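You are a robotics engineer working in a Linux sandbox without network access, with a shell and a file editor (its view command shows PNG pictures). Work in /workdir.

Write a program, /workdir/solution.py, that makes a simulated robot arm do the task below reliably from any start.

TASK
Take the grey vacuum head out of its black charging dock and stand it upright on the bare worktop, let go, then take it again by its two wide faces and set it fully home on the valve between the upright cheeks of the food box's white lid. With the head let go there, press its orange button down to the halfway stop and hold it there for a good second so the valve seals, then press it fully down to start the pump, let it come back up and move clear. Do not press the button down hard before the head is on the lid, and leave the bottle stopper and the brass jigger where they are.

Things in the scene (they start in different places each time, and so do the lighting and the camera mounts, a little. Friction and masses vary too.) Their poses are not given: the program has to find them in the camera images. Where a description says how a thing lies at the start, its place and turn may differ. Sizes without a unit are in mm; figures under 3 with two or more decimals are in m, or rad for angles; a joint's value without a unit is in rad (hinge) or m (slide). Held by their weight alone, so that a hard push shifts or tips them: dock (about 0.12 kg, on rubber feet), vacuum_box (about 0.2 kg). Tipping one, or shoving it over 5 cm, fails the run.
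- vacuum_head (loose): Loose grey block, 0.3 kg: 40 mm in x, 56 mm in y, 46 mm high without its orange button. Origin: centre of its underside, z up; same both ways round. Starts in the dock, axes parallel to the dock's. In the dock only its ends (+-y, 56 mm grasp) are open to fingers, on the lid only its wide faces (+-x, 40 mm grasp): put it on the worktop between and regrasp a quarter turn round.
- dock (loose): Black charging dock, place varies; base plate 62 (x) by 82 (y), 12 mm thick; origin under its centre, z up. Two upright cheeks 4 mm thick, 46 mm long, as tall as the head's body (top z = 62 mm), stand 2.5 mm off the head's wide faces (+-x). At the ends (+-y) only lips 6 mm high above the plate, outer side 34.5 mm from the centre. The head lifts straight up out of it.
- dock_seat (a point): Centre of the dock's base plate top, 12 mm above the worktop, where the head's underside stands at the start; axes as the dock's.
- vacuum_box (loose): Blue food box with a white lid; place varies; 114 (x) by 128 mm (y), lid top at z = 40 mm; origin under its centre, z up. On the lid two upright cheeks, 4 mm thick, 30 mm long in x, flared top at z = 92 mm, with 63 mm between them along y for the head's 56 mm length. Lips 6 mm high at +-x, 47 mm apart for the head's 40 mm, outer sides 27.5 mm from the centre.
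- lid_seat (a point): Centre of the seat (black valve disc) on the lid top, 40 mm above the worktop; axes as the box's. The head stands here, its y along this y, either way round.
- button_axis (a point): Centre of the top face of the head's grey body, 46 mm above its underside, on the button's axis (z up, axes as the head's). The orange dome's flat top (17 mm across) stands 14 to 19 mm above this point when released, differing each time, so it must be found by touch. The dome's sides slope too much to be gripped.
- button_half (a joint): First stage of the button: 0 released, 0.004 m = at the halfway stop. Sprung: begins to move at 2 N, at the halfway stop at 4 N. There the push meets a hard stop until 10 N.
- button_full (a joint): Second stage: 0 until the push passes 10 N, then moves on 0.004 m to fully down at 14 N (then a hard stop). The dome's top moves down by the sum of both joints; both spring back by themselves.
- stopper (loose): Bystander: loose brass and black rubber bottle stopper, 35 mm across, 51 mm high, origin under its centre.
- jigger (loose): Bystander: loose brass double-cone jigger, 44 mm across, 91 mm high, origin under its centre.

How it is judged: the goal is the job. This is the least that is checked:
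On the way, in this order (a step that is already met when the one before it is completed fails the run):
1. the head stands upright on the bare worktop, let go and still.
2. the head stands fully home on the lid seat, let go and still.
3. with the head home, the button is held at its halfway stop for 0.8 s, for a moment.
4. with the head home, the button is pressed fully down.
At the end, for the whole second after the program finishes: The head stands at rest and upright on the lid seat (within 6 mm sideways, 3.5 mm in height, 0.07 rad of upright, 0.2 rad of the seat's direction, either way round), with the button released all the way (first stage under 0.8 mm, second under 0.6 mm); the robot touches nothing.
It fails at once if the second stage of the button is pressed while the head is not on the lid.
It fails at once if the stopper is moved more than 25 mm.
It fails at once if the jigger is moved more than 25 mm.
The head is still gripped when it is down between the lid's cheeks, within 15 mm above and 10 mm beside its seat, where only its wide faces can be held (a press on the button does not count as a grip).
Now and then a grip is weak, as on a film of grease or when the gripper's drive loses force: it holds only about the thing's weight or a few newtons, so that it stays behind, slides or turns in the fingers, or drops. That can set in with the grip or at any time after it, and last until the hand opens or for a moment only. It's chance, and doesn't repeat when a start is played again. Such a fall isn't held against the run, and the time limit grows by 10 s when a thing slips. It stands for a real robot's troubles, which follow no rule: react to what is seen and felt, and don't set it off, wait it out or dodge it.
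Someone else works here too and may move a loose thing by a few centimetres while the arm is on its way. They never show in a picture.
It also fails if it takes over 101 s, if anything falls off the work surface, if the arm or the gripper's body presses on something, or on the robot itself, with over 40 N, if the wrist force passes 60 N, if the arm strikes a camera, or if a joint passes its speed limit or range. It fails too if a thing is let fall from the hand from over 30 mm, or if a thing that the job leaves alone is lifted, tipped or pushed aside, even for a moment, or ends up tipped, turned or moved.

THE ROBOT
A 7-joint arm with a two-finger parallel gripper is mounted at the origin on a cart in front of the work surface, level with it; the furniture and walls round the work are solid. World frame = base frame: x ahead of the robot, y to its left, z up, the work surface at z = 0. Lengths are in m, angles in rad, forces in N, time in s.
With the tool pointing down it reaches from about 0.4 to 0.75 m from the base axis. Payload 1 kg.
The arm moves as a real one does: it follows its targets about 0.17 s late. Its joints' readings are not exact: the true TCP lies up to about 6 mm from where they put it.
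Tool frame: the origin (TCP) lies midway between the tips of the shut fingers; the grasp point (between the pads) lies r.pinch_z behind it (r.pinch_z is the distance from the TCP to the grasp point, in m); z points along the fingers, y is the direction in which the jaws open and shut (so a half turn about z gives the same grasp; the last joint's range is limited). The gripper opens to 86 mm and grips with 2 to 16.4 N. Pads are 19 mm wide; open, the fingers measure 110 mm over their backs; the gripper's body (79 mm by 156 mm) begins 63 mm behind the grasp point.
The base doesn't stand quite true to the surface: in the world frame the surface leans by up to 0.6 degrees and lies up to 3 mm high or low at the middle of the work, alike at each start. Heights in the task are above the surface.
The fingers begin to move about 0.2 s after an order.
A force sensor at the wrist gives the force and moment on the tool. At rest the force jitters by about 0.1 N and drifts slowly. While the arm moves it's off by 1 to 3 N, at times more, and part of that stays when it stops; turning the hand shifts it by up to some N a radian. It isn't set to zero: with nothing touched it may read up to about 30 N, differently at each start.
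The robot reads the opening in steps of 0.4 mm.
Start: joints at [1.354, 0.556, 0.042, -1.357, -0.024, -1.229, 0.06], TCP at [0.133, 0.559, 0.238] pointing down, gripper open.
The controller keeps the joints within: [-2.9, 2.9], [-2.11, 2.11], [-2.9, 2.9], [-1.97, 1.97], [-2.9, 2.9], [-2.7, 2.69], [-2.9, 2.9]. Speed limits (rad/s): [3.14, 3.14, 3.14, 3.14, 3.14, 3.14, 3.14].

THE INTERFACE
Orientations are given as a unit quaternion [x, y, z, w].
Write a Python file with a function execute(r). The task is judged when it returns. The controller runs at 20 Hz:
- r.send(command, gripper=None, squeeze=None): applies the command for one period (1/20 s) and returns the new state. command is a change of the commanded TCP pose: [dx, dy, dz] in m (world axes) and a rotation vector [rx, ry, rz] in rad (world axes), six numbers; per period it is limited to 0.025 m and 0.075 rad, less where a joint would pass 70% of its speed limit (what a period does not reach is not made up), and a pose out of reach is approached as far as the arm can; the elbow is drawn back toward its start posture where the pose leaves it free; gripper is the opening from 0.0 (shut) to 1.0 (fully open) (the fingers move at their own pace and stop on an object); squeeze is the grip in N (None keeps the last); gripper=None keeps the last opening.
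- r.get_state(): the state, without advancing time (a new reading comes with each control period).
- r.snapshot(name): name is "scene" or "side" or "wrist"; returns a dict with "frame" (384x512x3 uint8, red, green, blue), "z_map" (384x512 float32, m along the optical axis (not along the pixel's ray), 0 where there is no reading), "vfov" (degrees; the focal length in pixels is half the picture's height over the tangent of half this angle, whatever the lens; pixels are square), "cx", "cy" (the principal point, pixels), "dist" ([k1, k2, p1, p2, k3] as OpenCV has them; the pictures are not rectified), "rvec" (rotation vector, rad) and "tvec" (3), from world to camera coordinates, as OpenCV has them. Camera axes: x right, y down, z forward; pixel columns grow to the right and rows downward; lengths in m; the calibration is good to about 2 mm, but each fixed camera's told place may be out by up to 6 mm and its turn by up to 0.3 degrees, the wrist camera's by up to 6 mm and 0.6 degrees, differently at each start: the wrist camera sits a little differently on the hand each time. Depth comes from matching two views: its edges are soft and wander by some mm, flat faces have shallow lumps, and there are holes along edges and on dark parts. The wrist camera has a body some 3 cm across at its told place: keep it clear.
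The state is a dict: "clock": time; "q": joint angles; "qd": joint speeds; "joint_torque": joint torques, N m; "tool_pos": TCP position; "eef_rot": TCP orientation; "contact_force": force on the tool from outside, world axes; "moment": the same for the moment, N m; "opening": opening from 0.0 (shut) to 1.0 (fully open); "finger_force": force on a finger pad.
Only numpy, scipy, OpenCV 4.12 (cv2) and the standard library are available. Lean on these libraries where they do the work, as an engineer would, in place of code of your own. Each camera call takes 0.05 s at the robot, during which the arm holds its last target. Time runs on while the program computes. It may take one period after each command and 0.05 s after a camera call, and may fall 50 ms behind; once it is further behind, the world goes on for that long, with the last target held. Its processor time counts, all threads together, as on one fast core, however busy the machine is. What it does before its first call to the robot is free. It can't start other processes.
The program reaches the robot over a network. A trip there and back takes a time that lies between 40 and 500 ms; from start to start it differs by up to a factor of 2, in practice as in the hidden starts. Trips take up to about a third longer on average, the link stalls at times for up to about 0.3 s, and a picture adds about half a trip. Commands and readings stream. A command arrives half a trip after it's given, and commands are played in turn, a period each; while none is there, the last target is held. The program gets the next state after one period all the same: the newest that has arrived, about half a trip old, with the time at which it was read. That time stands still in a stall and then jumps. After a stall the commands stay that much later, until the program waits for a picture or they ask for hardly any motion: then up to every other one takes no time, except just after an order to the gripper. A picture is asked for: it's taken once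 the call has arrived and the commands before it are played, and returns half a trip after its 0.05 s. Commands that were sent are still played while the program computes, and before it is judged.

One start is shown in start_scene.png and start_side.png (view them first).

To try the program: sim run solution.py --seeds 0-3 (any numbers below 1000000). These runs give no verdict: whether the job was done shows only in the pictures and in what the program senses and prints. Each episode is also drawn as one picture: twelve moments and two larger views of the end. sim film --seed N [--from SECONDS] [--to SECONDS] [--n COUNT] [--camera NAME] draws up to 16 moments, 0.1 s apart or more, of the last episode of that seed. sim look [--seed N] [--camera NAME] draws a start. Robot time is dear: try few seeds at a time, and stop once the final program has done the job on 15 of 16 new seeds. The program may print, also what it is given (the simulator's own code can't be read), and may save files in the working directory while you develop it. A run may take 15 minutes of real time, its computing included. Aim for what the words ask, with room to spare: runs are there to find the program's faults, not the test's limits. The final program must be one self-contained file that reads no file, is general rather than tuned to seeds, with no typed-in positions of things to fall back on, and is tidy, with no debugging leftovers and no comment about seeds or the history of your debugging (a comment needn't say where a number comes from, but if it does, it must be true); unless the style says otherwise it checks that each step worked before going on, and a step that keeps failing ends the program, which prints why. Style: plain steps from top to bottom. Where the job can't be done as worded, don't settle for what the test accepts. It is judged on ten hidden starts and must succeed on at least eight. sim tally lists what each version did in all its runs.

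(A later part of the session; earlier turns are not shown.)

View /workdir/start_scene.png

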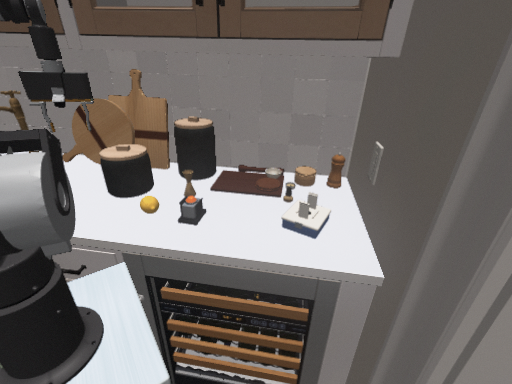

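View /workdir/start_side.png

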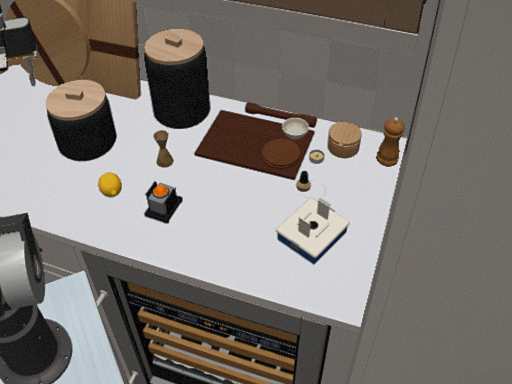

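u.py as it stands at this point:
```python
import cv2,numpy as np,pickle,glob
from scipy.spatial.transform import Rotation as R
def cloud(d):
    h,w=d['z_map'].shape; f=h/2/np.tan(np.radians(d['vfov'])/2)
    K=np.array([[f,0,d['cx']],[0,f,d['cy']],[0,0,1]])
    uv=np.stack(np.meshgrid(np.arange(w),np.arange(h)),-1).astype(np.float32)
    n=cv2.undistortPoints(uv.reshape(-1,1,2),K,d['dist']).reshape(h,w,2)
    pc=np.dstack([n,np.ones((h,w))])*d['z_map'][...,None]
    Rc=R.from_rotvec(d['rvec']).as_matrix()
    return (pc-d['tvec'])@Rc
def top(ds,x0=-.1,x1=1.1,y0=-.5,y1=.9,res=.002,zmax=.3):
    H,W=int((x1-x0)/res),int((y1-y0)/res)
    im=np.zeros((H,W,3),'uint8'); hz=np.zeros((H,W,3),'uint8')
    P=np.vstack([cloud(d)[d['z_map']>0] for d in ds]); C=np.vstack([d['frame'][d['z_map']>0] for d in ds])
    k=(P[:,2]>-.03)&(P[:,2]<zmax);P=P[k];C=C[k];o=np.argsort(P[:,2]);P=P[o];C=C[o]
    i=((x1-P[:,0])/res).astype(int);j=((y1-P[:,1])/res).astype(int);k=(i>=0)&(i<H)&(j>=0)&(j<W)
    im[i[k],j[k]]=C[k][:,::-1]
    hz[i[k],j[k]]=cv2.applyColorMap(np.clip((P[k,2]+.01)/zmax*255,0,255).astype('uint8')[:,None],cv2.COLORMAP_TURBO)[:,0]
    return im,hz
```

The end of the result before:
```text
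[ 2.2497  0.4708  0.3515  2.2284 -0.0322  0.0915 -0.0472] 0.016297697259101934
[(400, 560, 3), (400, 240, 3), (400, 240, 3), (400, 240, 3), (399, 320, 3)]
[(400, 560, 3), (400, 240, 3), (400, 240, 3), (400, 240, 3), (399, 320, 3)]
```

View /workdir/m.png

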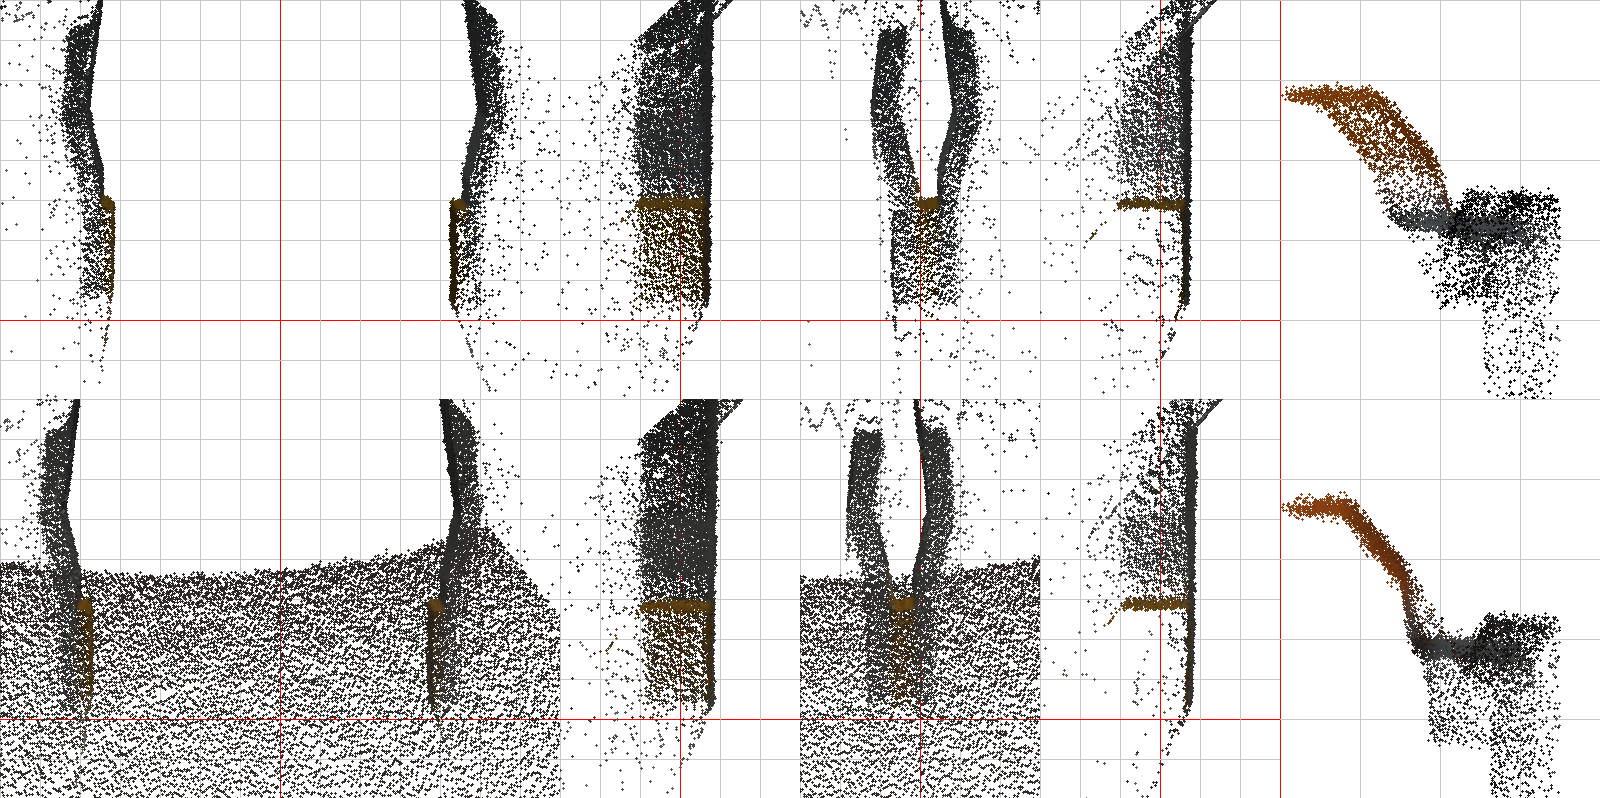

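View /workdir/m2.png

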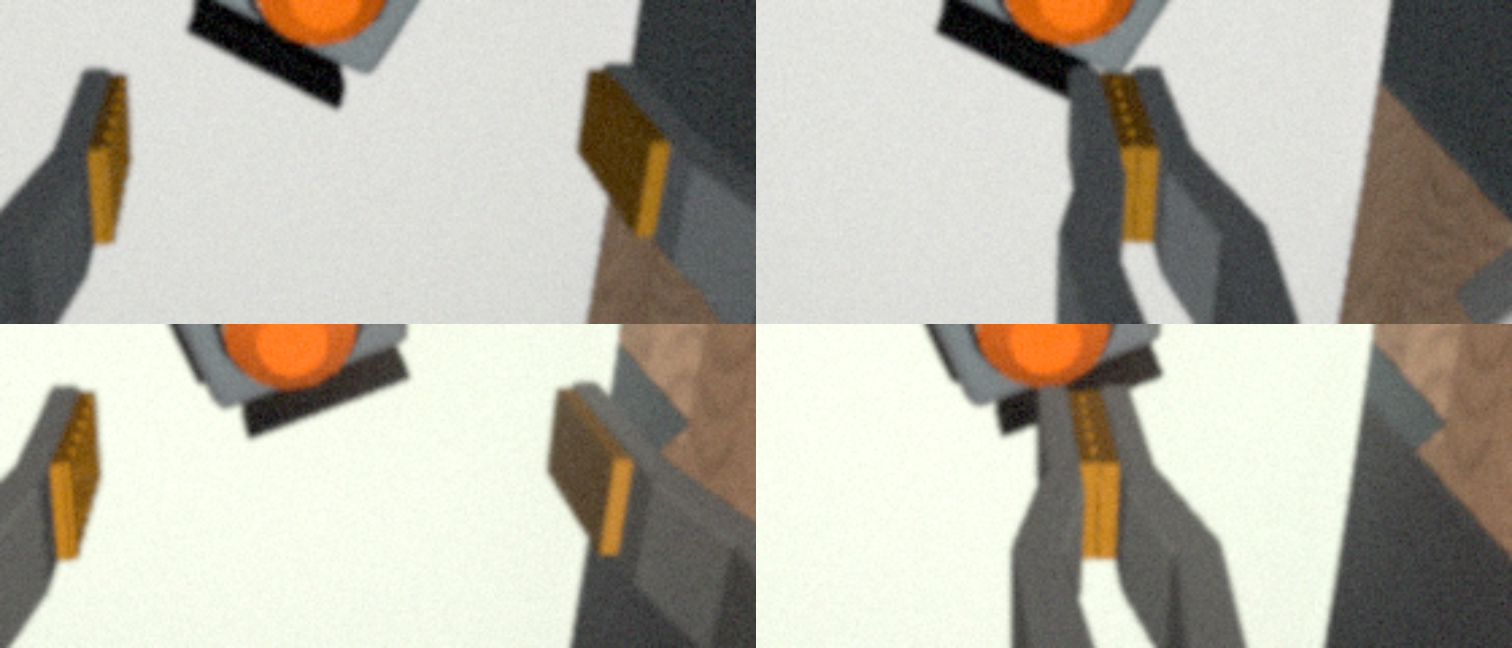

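```bash
cd /workdir; cat > a3.py <<'E'
from u import *
import itertools
from scipy.optimize import least_squares
np.set_printoptions(precision=4,suppress=True,linewidth=200)
L=[pickle.load(open(f,'rb')) for f in sorted(glob.glob('p1*'))]
S=[l[3] for log,_ in L for l in log[::3]]
Q=np.array([s['q'] for s in S]);X=np.array([s['tool_pos'] for s in S]);E=R.from_quat([s['eef_rot'] for s in S])
def fr(sg):
    T=R.identity(len(Q));o=[]
    for i,a in enumerate('zyzyzyz'): T=T*R.from_euler(a,sg[i]*Q[:,i]);o.append(T)
    return o
best=sorted((np.std((fr(sg)[-1].inv()*E).as_matrix(),0).sum(),sg) for sg in itertools.product((1,-1),repeat=7))[:3];print(best)
o=fr(best[0][1]);print((o[-1].inv()*E).mean().as_matrix())
A=np.concatenate([np.tile(np.array([[0,0,1.]]).T,(len(Q),1,1))]+[o[1].as_matrix()[:,:,[2]],o[2].as_matrix()[:,:,[0,1]],o[3].as_matrix()[:,:,[0,2]],o[4].as_matrix()[:,:,[0,1]],o[5].as_matrix()[:,:,[0]],o[0].as_matrix()[:,:,[0]]],2).reshape(-1,10)
c=np.linalg.lstsq(A,X.ravel(),rcond=None)[0];print(c,np.std(A@c-X.ravel()))
E
python3 a3.py
```

```text
[(np.float64(8.285541523075241e-16), (1, 1, 1, -1, 1, -1, 1)), (np.float64(0.02277878667636491), (1, -1, 1, 1, 1, 1, 1)), (np.float64(1.7879054009082713), (1, 1, 1, -1, -1, -1, 1))]
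[[-1. -0. -0.]
 [ 0. -1.  0.]
 [-0. -0.  1.]]
[ 0.0149  0.4556 -0.0117  0.0152  0.2158  0.3477 -0.1559 -0.0438  0.0791  0.1168] 0.008552102714466396
```

```bash
cd /workdir; cat >> a3.py <<'E'
A=np.concatenate([np.tile(np.eye(3),(len(Q),1,1))]+[o[i].as_matrix()[:,:,([0,1] if i%2==0 else [0,2])] for i in range(7)],2).reshape(-1,17)
c=np.linalg.lstsq(A,X.ravel(),rcond=1e-6)[0];print(c[:3],c[3:].reshape(-1,2),np.std(A@c-X.ravel()))
E
python3 a3.py
```

```text
[(np.float64(8.285541523075241e-16), (1, 1, 1, -1, 1, -1, 1)), (np.float64(0.02277878667636491), (1, -1, 1, 1, 1, 1, 1)), (np.float64(1.7879054009082713), (1, 1, 1, -1, -1, -1, 1))]
[[-1. -0. -0.]
 [ 0. -1.  0.]
 [-0. -0.  1.]]
[ 0.0149  0.4556 -0.0117  0.0152  0.2158  0.3477 -0.1559 -0.0438  0.0791  0.1168] 0.008552102714466396
[-0.      0.      0.2822] [[-0.      0.0943]
 [ 0.      0.4531]
 [-0.     -0.0725]
 [-0.      0.3519]
 [ 0.     -0.0459]
 [-0.      0.3092]
 [-0.      0.    ]] 2.5511609895990485e-16
```

```bash
cd /workdir; python3 -c "import scipy,numpy;print(scipy.__version__,numpy.__version__)"; cat > part1.py <<'E'
"""Move the vacuum head from its dock, by way of the worktop, onto the food box and work its button.

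Poses are 4x4 matrices in the world frame; lengths are in m, angles in rad, forces in N.
"""
from collections import namedtuple

import cv2
import numpy as np
from scipy import ndimage
from scipy.optimize import least_squares
from scipy.spatial import cKDTree
from scipy.spatial.transform import Rotation

# The things
HEAD_SIZE = np.array([0.040, 0.056, 0.046])
WIDE_FACES, ENDS = 0, 1          # the head's axis along which the jaws shut
DOME_HEIGHT = 0.0165             # middle of its range
DOCK_SEAT = 0.012
LID_SEAT = 0.040
LID_CHEEK_TOP = 0.092

# The hand, in the tool frame
PERIOD = 0.05
FULL_OPENING = 0.086
SQUEEZE = 16.4
PAD_FRONT = 0.0085               # x of the pads' edge that faces the wrist camera
PAD_BACK = -0.026                # z of the pads' upper end

UP = np.array([0.0, 0.0, 1.0])

Head = namedtuple("Head", "pose dome")   # dome: height of the button's top above the body


class StepFailed(Exception):
    """A step cannot be done; the program ends and prints the reason."""


# ---------------------------------------------------------------- geometry

def pose_of(position, rotvec=(0.0, 0.0, 0.0)):
    pose = np.eye(4)
    pose[:3, :3] = Rotation.from_rotvec(rotvec).as_matrix()
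    pose[:3, 3] = position
    return pose


def upright(position, yaw):
    return pose_of(position, yaw * UP)


def hand_down(position, yaw):
    return upright(position, yaw) @ pose_of((0, 0, 0), (np.pi, 0, 0))


def raised(pose, height):
    return pose_of(height * UP) @ pose


def at_height(pose, z):
    return raised(pose, z - pose[2, 3])


def local(pose, points):
    return (points - pose[:3, 3]) @ pose[:3, :3]


def yaw_of(pose):
    return np.arctan2(pose[1, 0], pose[0, 0])


def tilt_of(pose):
    return np.arccos(np.clip(pose[2, 2], -1.0, 1.0))


def wrapped(angle, period=2 * np.pi):
    return (angle + period / 2) % period - period / 2


def difference(start, goal):
    """The shift and the turn (world axes, six numbers) that lead from one pose to another."""
    turn = Rotation.from_matrix(goal[:3, :3] @ start[:3, :3].T).as_rotvec()
    return np.r_[goal[:3, 3] - start[:3, 3], turn]


def moved(pose, change):
    """The pose shifted, and turned about its own origin, by six numbers in world axes."""
    result = pose_of(pose[:3, 3] + change[:3], change[3:6])
    result[:3, :3] = result[:3, :3] @ pose[:3, :3]
    return result


# ---------------------------------------------------------------- shapes, as signed distances

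def block(points, x, y, z, rounding=0.0):
    """Distance to a block given by its extent along each axis, mirrored in x and in y."""
    low, high = np.array([x, y, z]).T
    folded = np.c_[np.abs(points[:, :2]), points[:, 2]]
    outside = np.abs(folded - (low + high) / 2) - (high - low) / 2 + rounding
    return np.linalg.norm(np.maximum(outside, 0), axis=1) + np.minimum(outside.max(1), 0) - rounding


def head_shape(points, dome=DOME_HEIGHT):
    body = block(points, (-0.020, 0.020), (-0.028, 0.028), (0, HEAD_SIZE[2]), 0.002)
    radius = np.hypot(points[:, 0], points[:, 1])
    above = points[:, 2] - HEAD_SIZE[2] - dome
    slope = 0.79 * (radius - 0.0085) + 0.61 * above
    button = np.max([above, slope, radius - 0.0165, 0.03 - points[:, 2]], axis=0)
    return np.minimum(body, button)


def docked_head_shape(points, dome=DOME_HEIGHT):
    return np.min([head_shape(points, dome),
                   block(points, (-0.031, 0.031), (-0.041, 0.041), (-DOCK_SEAT, 0)),
                   block(points, (0.0225, 0.0265), (-0.023, 0.023), (0, 0.050)),
                   block(points, (-0.015, 0.015), (0.0305, 0.0345), (0, 0.006))], axis=0)


def lid_shape(points, _dome=None):
    """The box, with its origin on the lid seat and without the flared tops of the cheeks."""
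    return np.min([block(points, (-0.057, 0.057), (-0.064, 0.064), (-LID_SEAT, 0), 0.001),
                   block(points, (-0.015, 0.015), (0.0315, 0.0355), (0, 0.046)),
                   block(points, (0.0235, 0.0275), (-0.022, 0.022), (0, 0.006))], axis=0)


def thinned(points, count):
    return points[::len(points) // count + 1]


def agreement(distances, tolerance):
    return np.exp(-(distances / tolerance) ** 2).mean()


def fit(shape, points, pose, scales=(0.003, 0.001)):
    """Refine a pose, and the dome's height, until the points lie on the shape."""
    def residuals(x):
        distances = shape(local(moved(pose, x), points), DOME_HEIGHT + x[6])
        return np.r_[distances, 0.002 * x[3:6], 0.05 * x[6]]

    x = np.zeros(7)
    for scale in scales:
        x = least_squares(residuals, x, loss="cauchy", f_scale=scale, max_nfev=12, ftol=1e-4,
                          x_scale=[1, 1, 1, 30, 30, 30, 1]).x
    return moved(pose, x), DOME_HEIGHT + x[6]


# ---------------------------------------------------------------- pictures

def camera_pose(shot):
    return np.linalg.inv(pose_of(shot["tvec"], shot["rvec"]))


class View:
    """A picture as world points, with their colours and their heights above the worktop."""

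    rays = {}

    def __init__(self, shot, camera, tool=None):
        depth = shot["z_map"]
        self.tool = tool
        self.points = (self.rays_of(shot) * depth[..., None]) @ camera[:3, :3].T + camera[:3, 3]
        self.rgb = shot["frame"].astype(np.float32)
        self.hue, self.saturation, _ = cv2.split(cv2.cvtColor(shot["frame"], cv2.COLOR_RGB2HSV))
        # Points on a jump in depth float between the two surfaces.
        filled = np.where(depth > 0, depth, cv2.dilate(depth, np.ones((3, 3))))
        jump = cv2.morphologyEx(filled, cv2.MORPH_GRADIENT, np.ones((3, 3)))
        self.valid = (depth > 0) & (jump < 0.05 * depth)
        self.plane = self.worktop_plane()
        self.height = self.height_of(self.points)

    def rays_of(self, shot):
        key = (shot["vfov"], shot["cx"], shot["cy"])
        if key not in self.rays:
            rows, columns = shot["z_map"].shape
            focal = rows / 2 / np.tan(np.radians(shot["vfov"]) / 2)
            lens = np.array([[focal, 0, shot["cx"]], [0, focal, shot["cy"]], [0, 0, 1]])
            pixels = np.dstack(np.meshgrid(np.arange(columns), np.arange(rows))).astype(np.float32)
            flat = cv2.undistortPoints(pixels.reshape(-1, 1, 2), lens, shot["dist"])
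            self.rays[key] = np.dstack([flat.reshape(rows, columns, 2), np.ones((rows, columns))])
        return self.rays[key]

    def worktop_plane(self):
        points = self.points[::4, ::4][self.valid[::4, ::4]]
        terms = np.c_[points[:, :2], np.ones(len(points))]
        plane = np.zeros(3)
        for band in (0.015, 0.007, 0.004):
            near = np.abs(points[:, 2] - terms @ plane) < band
            if near.sum() > 100:
                plane = np.linalg.lstsq(terms[near], points[near, 2], rcond=None)[0]
        return plane

    def height_of(self, points):
        return points[..., 2] - points[..., :2] @ self.plane[:2] - self.plane[2]

    def around(self, position, radius):
        return self.valid & (np.linalg.norm(self.points[..., :2] - position[:2], axis=-1) < radius)


def finger_error(view):
    """Where the wrist camera shows the shut pads, less where they are, in the tool frame."""
    points = local(view.tool, view.points)
    x, y, z = np.moveaxis(points, -1, 0)
    pads = points[view.valid & (np.abs(x) < 0.02) & (np.abs(y) < 0.015) & (np.abs(z + 0.02) < 0.025)
                  & (view.saturation > 90) & (view.hue > 10) & (view.hue < 35)]
    if len(pads) < 100:
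        return None
    front = np.median(pads[pads[:, 2] > np.percentile(pads[:, 2], 10) + 0.005, 0])
    upper_end = pads[pads[:, 0] < front - 0.003]
    back = np.median(upper_end[:, 2])
    middle = np.percentile(upper_end[np.abs(upper_end[:, 2] - back) < 0.002, 1], [10, 90]).mean()
    return np.array([front - PAD_FRONT, middle, back - PAD_BACK])


def find_dome(view, region):
    """Points of the most vividly orange patch that is no larger than the button."""
    vividness = (view.rgb[..., 0] - view.rgb[..., 1]) / (view.rgb[..., 0] + 40)
    orange = region & (view.height > 0.005) & (view.hue < 18) & (vividness > 0.25)
    labels, _ = ndimage.label(cv2.morphologyEx(orange.astype(np.uint8), cv2.MORPH_CLOSE, np.ones((3, 3))))
    best, best_score = None, 0.0
    for label in np.flatnonzero(np.bincount(labels[orange]) >= 15):
        patch = orange & (labels == label)
        points = view.points[patch]
        spread = np.sqrt(points.var(0).sum())
        score = np.median(vividness[patch]) * np.median(view.rgb[patch][:, 0])
        if 0.006 < spread < 0.018 and score > best_score:
            best, best_score = points, score
    return best


def find_head(view, near, reach=0.12):
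    """The head near a given place in a wrist view, standing or lying; None if it is not there."""
    dome = find_dome(view, view.around(near, reach) & (view.height < 0.2))
    if dome is None:
        return None
    centre = np.median(dome, axis=0)
    ground = centre[2] - view.height_of(centre)
    top = dome[dome[:, 2] > np.percentile(dome[:, 2], 90) - 0.002].mean(0)
    base = top - (HEAD_SIZE[2] + DOME_HEIGHT) * UP
    points = view.points[view.around(centre, 0.06) & (view.height > 0.005)
                         & (view.points[..., 2] > base[2] - 0.004) & (view.points[..., 2] < top[2] + 0.02)]
    sample = thinned(points, 500)

    yaws = np.radians(np.arange(0, 180, 10))
    shapes = [head_shape] + [docked_head_shape] * int(abs(base[2] - ground - DOCK_SEAT) < 0.006)
    guesses = [[(shape, upright(base, yaw)) for yaw in yaws] for shape in shapes]
    for roll in (0.0, np.pi / 2):
        lying = pose_of((0, 0, 0), (0, np.pi / 2, 0)) @ upright((0, 0, -0.055), roll)
        guesses.append([(head_shape, upright(top - 0.013 * UP, yaw) @ lying) for yaw in np.r_[yaws, yaws + np.pi]])

    results = []
    for group in guesses:
        shape, pose = max(group, key=lambda guess: agreement(guess[0](local(guess[1], sample)), 0.003))
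        results.append((agreement(shape(local(pose, sample)), 0.003), shape, pose))
    _, shape, pose = max(results, key=lambda result: result[0])
    head = Head(*fit(shape, thinned(points, 2000), pose))
    return head if is_head(head, points, dome) else None


def is_head(head, points, dome):
    """Whether the fitted head has the orange patch on its button and its body filled with points."""
    distances = head_shape(local(head.pose, points), head.dome)
    on_button = np.median(local(head.pose, dome)[:, 2]) > HEAD_SIZE[2]
    on_surface = np.abs(distances) < 0.002
    return on_button and on_surface.sum() > 1.5 * len(dome) and (distances < -0.003).sum() < 0.1 * on_surface.sum()


def find_held_head(view, expected):
    """The head in the hand, fitted from where it was last known to be; None if it is gone."""
    close = view.valid & (np.linalg.norm(view.points - expected.pose[:3, 3] - 0.03 * expected.pose[:3, 2], axis=-1) < 0.06)
    dome = find_dome(view, close)
    if dome is None:
        return None
    slide = np.median(dome, axis=0) - expected.pose[:3, 3] - (HEAD_SIZE[2] + expected.dome - 0.003) * expected.pose[:3, 2]
    pose = pose_of(slide) @ expected.pose
    points = view.points[close]
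    points = points[head_shape(local(pose, points)) < 0.012]
    head = Head(*fit(head_shape, thinned(points, 2000), pose))
    return head if is_head(head, points, dome) else None


def find_lid(view, near, head=None):
    """The pose of the lid seat near a given place in a wrist view; None if it is not there."""
    region = view.around(near, 0.15) & (view.height > 0.025) & (view.height < 0.082)
    if head is not None:
        region[region] = head_shape(local(head.pose, view.points[region]), head.dome) > 0.0025
    flat = region & (np.abs(view.height - LID_SEAT) < 0.004)
    labels, count = ndimage.label(cv2.morphologyEx(flat.astype(np.uint8), cv2.MORPH_CLOSE, np.ones((5, 5))))
    if count == 0:
        return None
    top = view.points[flat & (labels == np.bincount(labels[flat]).argmax())]
    if len(top) < 2000:
        return None
    (x, y), _, angle = cv2.minAreaRect(top[:, :2].astype(np.float32))
    centre = np.array([x, y, np.median(top[:, 2])])
    region &= view.around(centre, 0.10)

    # The outline, the lips and the cheeks place the lid; its flat middle only levels it.
    middle = ndimage.binary_erosion(ndimage.binary_closing(flat), iterations=4)
    points = np.vstack([thinned(view.points[region & ~middle], 2500), thinned(view.points[region & middle], 400)])
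    sample = thinned(points, 600)
    guesses = [upright(centre, np.radians(angle + quarter)) @ pose_of((0, shift, 0))
               for quarter in (0, 90) for shift in np.arange(-0.024, 0.025, 0.004)]
    pose = max(guesses, key=lambda guess: agreement(lid_shape(local(guess, sample)), 0.003))
    pose, _ = fit(lid_shape, points, pose)
    seen = local(pose, points)
    fitting = np.abs(lid_shape(seen)) < 0.002
    cheeks_seen = (fitting & (seen[:, 2] > 0.01)).sum() > 30
    return pose if fitting.mean() > 0.7 and cheeks_seen and tilt_of(pose) < 0.06 else None
E
cat > t1.py <<'E'
import pickle,glob,time,sys
from part1 import *
np.set_printoptions(precision=4,suppress=True,linewidth=200)
def st(s): return pose_of(s['tool_pos'],Rotation.from_quat(s['eef_rot']).as_rotvec())
for f in sorted(glob.glob('p1*')):
    log,sh=pickle.load(open(f,'rb'))
    mount=np.linalg.inv(st(sh[2]['s']))@camera_pose(sh[2])
    def V(d,e=np.zeros(3)):
        tool=camera_pose(d)@np.linalg.inv(mount); return View(d,tool@pose_of(-e)@mount,tool)
    e=finger_error(V(sh[10]));print('err',e)
    for d in sh[:2]:
        v=View(d,camera_pose(d)); print(d['name'],np.median(find_dome(v,v.valid&(v.height>.05)&(v.height<.095)),0),v.plane)
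    for k in (3,4,5,6,7,8,9,10,11,13):
        t=time.time();v=V(sh[k],e);t1=time.time();T=local(v.tool,v.points); v.valid&=T[...,2]>.004
        if k<11:
            h=find_head(v,v.tool[:3,3]); print(k,h and (h.pose[:3,3],round(np.degrees(yaw_of(h.pose)),1),round(np.degrees(tilt_of(h.pose)),1),round(h.dome,4),v.height_of(h.pose[:3,3]).round(4)),round(t1-t,3),round(time.time()-t1,3))
        else:
            l=find_lid(v,v.tool[:3,3]); t2=time.time(); dk=v.around(l[:3,3],.02)&(v.rgb.sum(-1)<.5*np.median(v.rgb.sum(-1)))
            cam=v.tool@pose_of(-e)@mount; dk=(v.rgb.sum(-1)<.6*np.median(v.rgb.sum(-1))); ry=v.rays_of(sh[k])@cam[:3,:3].T; pp=cam[:3,3]+ry*((l[2,3]-cam[2,3])/ry[...,2])[...,None]; dk&=np.linalg.norm(pp-l[:3,3],axis=-1)<.016
            print(k,l[:3,3],np.degrees([yaw_of(l),tilt_of(l)]),'disc',local(l,pp[dk]).mean(0),t2-t1)
E
OMP_NUM_THREADS=1 python3 t1.py
```

```text
1.16.1 2.3.5
err [-0.0022  0.0028 -0.0031]
side [0.3955 0.1592 0.0649] [-0.0102  0.0098  0.0015]
scene [0.3933 0.1459 0.0749] [-0.0115  0.0099  0.0095]
3 (array([0.3998, 0.1594, 0.0127]), np.float64(105.5), np.float64(1.1), np.float64(0.0163), np.float64(0.0126)) 0.008 0.106
4 (array([0.4   , 0.1591, 0.0127]), np.float64(105.7), np.float64(1.2), np.float64(0.0163), np.float64(0.0125)) 0.009 0.129
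5 (array([0.4018, 0.156 , 0.0126]), np.float64(105.9), np.float64(0.7), np.float64(0.0163), np.float64(0.0125)) 0.007 0.154
6 (array([0.4002, 0.1588, 0.0128]), np.float64(106.1), np.float64(0.9), np.float64(0.0162), np.float64(0.0126)) 0.008 0.126
7 (array([0.4034, 0.1603, 0.0129]), np.float64(105.9), np.float64(1.2), np.float64(0.0163), np.float64(0.0126)) 0.008 0.116
8 (array([0.4034, 0.1604, 0.013 ]), np.float64(105.8), np.float64(1.3), np.float64(0.0163), np.float64(0.0127)) 0.008 0.125
9 (array([0.4034, 0.1605, 0.013 ]), np.float64(105.6), np.float64(1.4), np.float64(0.0162), np.float64(0.0127)) 0.01 0.135
10 (array([0.4034, 0.1607, 0.013 ]), np.float64(105.7), np.float64(1.4), np.float64(0.0163), np.float64(0.0127)) 0.007 0.164
11 [ 0.6688 -0.0324  0.0377] [146.8734   0.729 ] disc [ 0.     -0.0005 -0.    ] 0.10303997993469238
13 [ 0.671  -0.0288  0.0376] [148.1498   0.6509] disc [-0.0002  0.0039  0.    ] 0.10486364364624023
err [-0.0013 -0.0036 -0.0027]
side [ 0.641  -0.087   0.0655] [-0.0069  0.0061 -0.0026]
scene [ 0.635  -0.0888  0.0658] [-0.007   0.0088  0.0019]
3 (array([ 0.642 , -0.085 ,  0.0103]), np.float64(156.8), np.float64(0.3), np.float64(0.0177), np.float64(0.0125)) 0.006 0.098
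4 (array([ 0.6422, -0.0849,  0.01  ]), np.float64(156.7), np.float64(0.2), np.float64(0.0179), np.float64(0.0124)) 0.006 0.119
5 (array([ 0.6444, -0.0867,  0.0101]), np.float64(157.3), np.float64(0.8), np.float64(0.0177), np.float64(0.0126)) 0.009 0.163
6 (array([ 0.6421, -0.0852,  0.0102]), np.float64(156.8), np.float64(0.3), np.float64(0.0177), np.float64(0.0126)) 0.008 0.13
7 (array([ 0.6446, -0.0838,  0.0101]), np.float64(157.4), np.float64(0.5), np.float64(0.0179), np.float64(0.0124)) 0.008 0.11
8 (array([ 0.6446, -0.0836,  0.0101]), np.float64(157.4), np.float64(0.6), np.float64(0.0178), np.float64(0.0124)) 0.007 0.111
9 (array([ 0.6446, -0.0836,  0.01  ]), np.float64(157.7), np.float64(0.5), np.float64(0.0179), np.float64(0.0124)) 0.007 0.111
10 (array([ 0.6445, -0.0836,  0.01  ]), np.float64(157.9), np.float64(0.4), np.float64(0.018), np.float64(0.0123)) 0.008 0.102
11 [0.4443 0.2561 0.041 ] [129.7848   0.5413] disc [ 0.      0.0036 -0.    ] 0.08726859092712402
13 [0.4444 0.256  0.0409] [129.9963   0.5341] disc [ 0.0002  0.0037 -0.    ] 0.09612441062927246
```

```bash
cd /workdir; python3 - <<'E'
s=open('part1.py').read()
a=s.index('def lid_shape');b=s.index('def thinned')
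s=s[:a]+'''def lid_shape(points, eye):
    """The box, with its origin on the lid seat; of each thin cheek only the face turned to the eye."""
    cheek = np.copysign(0.0335, points[:, 1])
    face = cheek + np.copysign(0.002, eye[1] - cheek)
    to_cheek = np.hypot(points[:, 1] - face, np.maximum(np.abs(points[:, 0]) - 0.015, 0))
    return np.min([block(points, (-0.057, 0.057), (-0.064, 0.064), (-LID_SEAT, 0), 0.001),
                   block(points, (0.0235, 0.0275), (-0.022, 0.022), (0, 0.006)),
                   to_cheek], axis=0)


'''+s[b:]
a=s.index('def fit(');b=s.index('# ---------------------------------------------------------------- pictures')
s=s[:a]+'''def fit(distances, pose):
    """Refine a pose, and the dome's height, until distances(pose, dome) vanish, outliers apart."""
    def residuals(x):
        return np.r_[distances(moved(pose, x), DOME_HEIGHT + x[6]), 0.002 * x[3:6], 0.05 * x[6]]

    x = np.zeros(7)
    for scale in (0.003, 0.001):
        x = least_squares(residuals, x, loss="cauchy", f_scale=scale, max_nfev=12, ftol=1e-4,
                          x_scale=[1, 1, 1, 30, 30, 30, 1]).x
    return moved(pose, x), DOME_HEIGHT + x[6]


def fit_head(shape, points, dome_points, guess):
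    """The head fitted to points; None unless the orange is on its button and its body is seen whole."""
    sample = thinned(points, 2000)
    head = Head(*fit(lambda pose, dome: shape(local(pose, sample), dome), guess))
    distances = head_shape(local(head.pose, points), head.dome)
    on_surface, inside = (np.abs(distances) < 0.002).sum(), (distances < -0.003).sum()
    on_button = np.median(local(head.pose, dome_points)[:, 2]) > HEAD_SIZE[2]
    return head if on_button and on_surface > 1.5 * len(dome_points) and inside < 0.1 * on_surface else None


'''+s[b:]
a=s.index('    head = Head(*fit(shape, thinned(points, 2000), pose))');b=s.index('def find_held_head')
s=s[:a]+'    return fit_head(shape, points, dome, pose)\n\n\n'+s[b:]
s=s.replace('''    points = points[head_shape(local(pose, points)) < 0.012]
    head = Head(*fit(head_shape, thinned(points, 2000), pose))
    return head if is_head(head, points, dome) else None
''','''    return fit_head(head_shape, points[head_shape(local(pose, points)) < 0.012], dome, pose)
''')
a=s.index('    sample = thinned(points, 600)')
s=s[:a]+'''
    def distances(pose, _dome=None):
        return lid_shape(local(pose, points), local(pose, view.eye))

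    guesses = [upright(centre, np.radians(angle + quarter)) @ pose_of((0, shift, 0))
               for quarter in (0, 90) for shift in np.arange(-0.024, 0.025, 0.004)]
    pose, _ = fit(distances, max(guesses, key=lambda guess: agreement(distances(guess), 0.003)))
    fitting = np.abs(distances(pose)) < 0.002
    cheeks_seen = (fitting & (local(pose, points)[:, 2] > 0.01)).sum() > 30
    return pose if fitting.mean() > 0.7 and cheeks_seen and tilt_of(pose) < 0.06 else None
'''
s=s.replace("        self.tool = tool\n","        self.tool, self.eye = tool, camera[:3, 3]\n").replace("PAD_FRONT = 0.0085","PAD_FRONT = 0.0095")
open('part1.py','w').write(s)
E
OMP_NUM_THREADS=1 python3 t1.py | grep -v '^[4-9]'
```

```text
err [-0.0032  0.0028 -0.0031]
side [0.3955 0.1592 0.0649] [-0.0102  0.0098  0.0015]
scene [0.3933 0.1459 0.0749] [-0.0115  0.0099  0.0095]
3 (array([0.4005, 0.1601, 0.0127]), np.float64(105.5), np.float64(1.1), np.float64(0.0163), np.float64(0.0126)) 0.008 0.107
10 (array([0.4041, 0.1599, 0.013 ]), np.float64(105.7), np.float64(1.4), np.float64(0.0163), np.float64(0.0127)) 0.006 0.164
11 [ 0.6695 -0.0317  0.0377] [146.8544   0.7282] disc [ 0.0001 -0.0005 -0.    ] 0.10313940048217773
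13 [ 0.6697 -0.0315  0.0376] [147.9602   0.6674] disc [-0.0001 -0.0001  0.    ] 0.09118843078613281
err [-0.0023 -0.0036 -0.0027]
side [ 0.641  -0.087   0.0655] [-0.0069  0.0061 -0.0026]
scene [ 0.635  -0.0888  0.0658] [-0.007   0.0088  0.0019]
3 (array([ 0.6427, -0.0843,  0.0103]), np.float64(156.8), np.float64(0.3), np.float64(0.0177), np.float64(0.0125)) 0.006 0.103
10 (array([ 0.6452, -0.0843,  0.01  ]), np.float64(157.9), np.float64(0.4), np.float64(0.018), np.float64(0.0123)) 0.007 0.104
11 [0.4419 0.2543 0.041 ] [129.7114   0.5343] disc [-0.     -0.0003  0.    ] 0.09197282791137695
13 [0.4421 0.2542 0.0409] [129.8635   0.5342] disc [ 0.0001 -0.0002 -0.    ] 0.08246040344238281
```

```bash
cd /workdir; python3 -c "
from u import *
np.set_printoptions(precision=2,suppress=True,linewidth=200)
log,sh=pickle.load(open(sorted(glob.glob('p1*'))[0],'rb'))
for a,b in ((44,82),(200,226),(368,400)):
  for i in range(a,min(b,len(log))):
    p,q,g,s=log[i];print(i,round(s['clock'],2),(p-log[i-1][0])*1e3,(s['tool_pos']-p)*1e3-[1.35,-.33,.3],s['contact_force'],abs(s['qd']).max().round(3))
print([round(d['s']['clock'],2) for d in sh])
for i in range(212,300,2): print(log[i][2],round(log[i][3]['opening'],2),round(log[i][3]['finger_force'],1),end=' | ')
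"
```

```text
44 2.8 [ 11.5  -11.22  -2.62] [-62.76  63.04  16.38] [  7.45  12.54 -21.44] 0.637
45 2.85 [ 10.7  -10.44  -2.44] [-62.65  60.81  15.28] [  6.95  11.24 -19.25] 0.673
46 2.9 [ 9.68 -9.44 -2.21] [-61.83  57.14  13.71] [  6.54  10.9  -20.03] 0.696
47 2.95 [ 8.43 -8.22 -1.92] [-58.57  53.43  12.62] [  7.09  12.04 -19.7 ] 0.697
48 3.0 [ 6.95 -6.78 -1.59] [-53.55  48.98  11.63] [  5.85  10.11 -19.63] 0.685
49 3.05 [ 5.25 -5.12 -1.2 ] [-47.6   43.08  10.25] [  6.57  10.75 -19.13] 0.659
50 3.1 [ 3.31 -3.23 -0.76] [-40.48  35.82   8.51] [  7.77  12.98 -19.75] 0.615
51 3.15 [ 1.16 -1.13 -0.26] [-32.12  27.31   6.51] [  7.32  11.85 -20.73] 0.554
52 3.2 [0. 0. 0.] [-23.78  18.77   4.48] [  6.64  10.96 -20.5 ] 0.478
53 3.25 [0. 0. 0.] [-16.83  11.55   2.74] [  7.31  11.14 -19.96] 0.387
54 3.3 [0. 0. 0.] [-11.47   5.9    1.4 ] [  7.35  10.94 -20.79] 0.284
55 3.35 [0. 0. 0.] [-7.84  2.11  0.51] [  6.71  10.34 -20.27] 0.174
56 3.41 [0. 0. 0.] [-4.94  0.49  0.09] [  6.33  11.36 -20.21] 0.079
57 3.45 [0. 0. 0.] [-3.59  0.39  0.03] [  6.5   11.85 -20.01] 0.055
58 3.5 [0. 0. 0.] [-2.54  0.4   0.04] [  6.66  12.3  -20.4 ] 0.034
59 3.55 [0. 0. 0.] [-1.86  0.35  0.03] [  6.6   11.88 -20.44] 0.023
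60 3.6 [0. 0. 0.] [-1.41  0.38  0.06] [  6.25  12.1  -20.57] 0.017
61 3.65 [0. 0. 0.] [-1.11  0.45  0.06] [  6.35  12.   -20.48] 0.011
62 3.91 [ 0.    0.   -3.32] [-0.35  0.3   3.32] [  6.61  12.03 -20.53] 0.003
63 3.96 [ 0.    0.   -8.57] [-0.27  0.24 11.87] [  6.49  11.93 -20.36] 0.004
64 4.01 [  0.     0.   -11.72] [-0.21  0.21 23.58] [  6.48  12.14 -20.37] 0.006
65 4.06 [  0.     0.   -12.77] [ 0.29  0.27 36.12] [  6.17  11.74 -19.68] 0.077
66 4.11 [  0.     0.   -11.72] [ 2.31  0.86 46.69] [  6.46  11.65 -19.2 ] 0.229
67 4.16 [ 0.    0.   -8.57] [ 5.44  1.34 51.65] [  7.76  11.18 -18.99] 0.378
68 4.21 [ 0.    0.   -3.32] [ 5.75  0.02 47.45] [  7.78  11.58 -18.8 ] 0.43
69 4.26 [0. 0. 0.] [ 5.09 -1.33 37.42] [  7.06  10.5  -19.37] 0.498
70 4.31 [0. 0. 0.] [ 4.61 -1.39 27.14] [  6.9   11.89 -21.08] 0.473
71 4.35 [0. 0. 0.] [ 4.15 -1.19 19.46] [  6.79  11.37 -21.68] 0.4
72 4.41 [0. 0. 0.] [ 3.53 -1.53 11.13] [  6.06  12.68 -21.05] 0.262
73 4.46 [0. 0. 0.] [ 3.25 -1.83  6.79] [  7.34  11.95 -21.17] 0.169
74 4.51 [0. 0. 0.] [ 2.93 -1.53  4.38] [  6.97  11.67 -20.58] 0.101
75 4.56 [0. 0. 0.] [ 2.53 -0.92  2.98] [  7.02  12.37 -20.55] 0.064
76 4.61 [0. 0. 0.] [ 2.19 -0.55  2.19] [  6.67  12.03 -20.16] 0.039
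77 4.66 [0. 0. 0.] [ 1.86 -0.38  1.72] [  6.71  11.65 -20.18] 0.021
78 4.71 [0. 0. 0.] [ 1.54 -0.24  1.36] [  6.57  11.7  -20.02] 0.016
79 4.97 [0. 0. 0.] [0.47 0.03 0.39] [  6.75  11.89 -20.19] 0.004
80 5.02 [0. 0. 0.] [0.37 0.05 0.32] [  6.64  11.76 -20.31] 0.004
81 5.07 [0. 0. 0.] [0.29 0.04 0.22] [  6.69  11.71 -20.43] 0.006
200 11.47 [0. 0. 0.] [-0.16  0.85 -0.7 ] [  7.13  10.27 -21.58] 0.827
201 11.53 [0. 0. 0.] [-0.15  0.86 -0.71] [  6.74  10.18 -20.74] 0.762
202 11.57 [0. 0. 0.] [-0.13  0.87 -0.73] [  7.03  10.32 -20.08] 0.689
203 11.62 [0. 0. 0.] [-0.12  0.92 -0.75] [  6.55   9.93 -19.67] 0.607
204 11.68 [0. 0. 0.] [-0.13  0.91 -0.78] [  6.78   9.64 -19.84] 0.518
205 11.72 [0. 0. 0.] [-0.12  0.91 -0.8 ] [  7.14   9.82 -19.66] 0.423
206 11.78 [0. 0. 0.] [-0.12  0.9  -0.82] [  6.9    9.87 -19.97] 0.32
207 11.82 [0. 0. 0.] [-0.09  0.86 -0.74] [  6.55  10.01 -19.97] 0.235
208 11.88 [0. 0. 0.] [-0.07  0.87 -0.74] [  6.69   9.87 -20.45] 0.175
209 11.93 [0. 0. 0.] [-0.14  0.62 -0.75] [  7.15  10.12 -20.2 ] 0.123
210 11.97 [0. 0. 0.] [ 0.13 -0.09 -0.82] [  7.15   9.44 -20.32] 0.107
211 12.03 [0. 0. 0.] [ 0.47  0.35 -1.05] [  6.97   9.83 -20.76] 0.091
212 12.07 [0. 0. 0.] [ 0.75  1.   -0.82] [  6.9   10.39 -20.53] 0.089
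213 12.12 [0. 0. 0.] [ 1.31  1.44 -0.32] [  7.1   10.04 -20.27] 0.085
214 12.38 [0. 0. 0.] [0.65 0.45 0.26] [  6.58  10.49 -20.34] 0.036
215 12.43 [0. 0. 0.] [0.54 0.34 0.23] [  6.62  10.54 -20.4 ] 0.023
216 12.47 [0. 0. 0.] [0.42 0.24 0.18] [  6.53  10.48 -20.  ] 0.022
217 12.52 [0. 0. 0.] [0.35 0.17 0.11] [  6.87  10.49 -20.37] 0.03
218 12.57 [0. 0. 0.] [0.24 0.08 0.01] [  6.85  10.47 -20.14] 0.041
219 12.62 [0. 0. 0.] [ 0.18  0.08 -0.01] [  6.85  10.39 -20.21] 0.05
220 12.68 [0. 0. 0.] [ 0.13  0.02 -0.01] [  6.82  10.37 -20.28] 0.056
221 12.72 [0. 0. 0.] [0.11 0.02 0.01] [  6.81  10.5  -20.16] 0.06
222 12.77 [0. 0. 0.] [0.09 0.01 0.02] [  6.87  10.35 -20.14] 0.059
223 12.82 [0. 0. 0.] [0.07 0.   0.04] [  6.93  10.48 -20.23] 0.059
224 12.88 [0. 0. 0.] [ 0.06 -0.01  0.04] [  6.82  10.54 -20.15] 0.059
225 12.93 [0. 0. 0.] [ 0.05 -0.01  0.06] [  6.88  10.41 -20.24] 0.06
368 20.7 [ 7.67 -5.43  0.  ] [-64.51  45.36  -0.  ] [  7.74  11.76 -21.44] 0.847
369 20.75 [ 6.22 -4.41  0.  ] [-58.3   40.66  -0.25] [  5.51  11.67 -21.51] 0.834
370 20.8 [ 4.62 -3.27  0.  ] [-51.25  35.34  -0.53] [  6.41  11.01 -19.97] 0.809
371 20.85 [ 2.88 -2.04  0.  ] [-43.34  29.34  -0.82] [  7.23  11.3  -19.28] 0.765
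372 20.9 [ 0.99 -0.7   0.  ] [-34.57  22.74  -1.09] [  7.02  11.49 -21.29] 0.706
373 20.95 [0. 0. 0.] [-25.98  16.24  -1.41] [  6.4   10.99 -19.91] 0.626
374 21.0 [0. 0. 0.] [-18.74  10.62  -1.73] [  6.43  11.22 -20.2 ] 0.532
375 21.05 [0. 0. 0.] [-12.91   6.05  -2.03] [  6.58  11.49 -20.21] 0.412
376 21.1 [0. 0. 0.] [-8.69  2.63 -2.29] [  7.77  11.65 -20.1 ] 0.282
377 21.15 [0. 0. 0.] [-6.08  0.45 -2.42] [  7.32  11.75 -20.16] 0.178
378 21.2 [0. 0. 0.] [-4.31 -0.39 -2.12] [  6.86  11.54 -19.84] 0.112
379 21.25 [0. 0. 0.] [-2.92 -0.2  -1.49] [  7.27  11.79 -19.98] 0.079
380 21.3 [0. 0. 0.] [-1.89  0.41 -0.81] [  6.5   12.66 -20.37] 0.072
381 21.35 [0. 0. 0.] [-1.22  0.84 -0.43] [  6.61  12.07 -19.85] 0.061
382 21.39 [0. 0. 0.] [-0.91  0.92 -0.48] [  6.58  12.16 -19.94] 0.058
383 21.89 [ 0.    0.   -2.49] [0.13 0.15 1.01] [  6.65  12.17 -20.49] 0.003
384 21.94 [ 0.   -0.   -6.43] [0.19 0.11 7.5 ] [  6.79  12.31 -20.12] 0.003
385 21.99 [ 0.   -0.   -8.79] [ 0.2   0.1  16.31] [  6.77  12.12 -20.15] 0.004
386 22.04 [ 0.   -0.   -9.58] [ 0.2   0.11 25.8 ] [  6.57  12.2  -20.2 ] 0.011
387 22.09 [ 0.   -0.   -8.79] [ 1.17  0.06 34.36] [  6.81  11.86 -19.71] 0.154
388 22.14 [ 0.   -0.   -6.43] [ 2.2  -0.08 39.61] [  7.31  12.13 -19.7 ] 0.202
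389 22.19 [ 0.    0.   -2.49] [ 2.44 -0.17 39.08] [  6.59  12.4  -19.69] 0.267
390 22.24 [0. 0. 0.] [ 2.92 -0.26 33.4 ] [  6.31  11.76 -18.31] 0.33
391 22.29 [0. 0. 0.] [ 2.19 -0.02 24.73] [  6.84  12.19 -19.87] 0.288
392 22.34 [0. 0. 0.] [ 0.62  0.29 15.73] [  6.59  12.47 -21.15] 0.238
393 22.39 [0. 0. 0.] [-0.29  0.45  8.99] [  6.24  12.69 -21.5 ] 0.172
394 22.44 [0. 0. 0.] [-0.45  0.36  5.13] [  6.44  12.32 -21.01] 0.111
395 22.49 [0. 0. 0.] [-0.03  0.13  3.41] [  6.4   11.95 -20.5 ] 0.075
396 22.54 [0. 0. 0.] [ 0.44 -0.09  2.76] [  6.85  11.92 -20.29] 0.043
397 22.59 [0. 0. 0.] [ 0.65 -0.18  2.29] [  6.64  11.86 -19.81] 0.036
398 22.63 [0. 0. 0.] [ 0.62 -0.16  1.89] [  6.54  11.67 -20.2 ] 0.036
399 22.69 [0. 0. 0.] [ 0.5  -0.1   1.37] [  6.66  11.79 -20.05] 0.039
[0.15, 0.35, 0.55, 3.86, 4.92, 7.38, 9.88, 12.32, 13.63, 14.94, 16.25, 21.64, 21.84, 22.91]
None 1.0 0.0 | 0.7 1.0 0.0 | 0.7 1.0 0.0 | 0.7 1.0 0.0 | 0.7 0.95 0.0 | 0.7 0.78 0.0 | 0.7 0.71 0.0 | 0.7 0.7 0.0 | 0.7 0.7 0.0 | 0.7 0.7 0.0 | 0.7 0.7 0.0 | 0.7 0.7 0.0 | 0.45 0.7 0.0 | 0.45 0.7 0.0 | 0.45 0.7 0.0 | 0.45 0.65 0.0 | 0.45 0.49 0.0 | 0.45 0.45 0.0 | 0.45 0.45 0.0 | 0.45 0.45 0.0 | 0.45 0.45 0.0 | 0.45 0.45 0.0 | 0.45 0.45 0.0 | 0.0 0.45 0.0 | 0.0 0.45 0.0 | 0.0 0.45 0.0 | 0.0 0.4 0.0 | 0.0 0.22 0.0 | 0.0 0.04 0.0 | 0.0 0.0 0.0 | 0.0 0.0 0.0 | 0.0 0.0 0.0 | 0.0 0.0 0.0 | 0.0 0.0 0.0 | 1.0 0.0 0.0 | 1.0 0.0 0.0 | 1.0 0.0 0.0 | 1.0 0.05 0.0 | 1.0 0.22 0.0 | 1.0 0.44 0.0 | 1.0 0.66 0.0 | 1.0 0.87 0.0 | 1.0 0.98 0.0 | 1.0 1.0 0.0 |
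```

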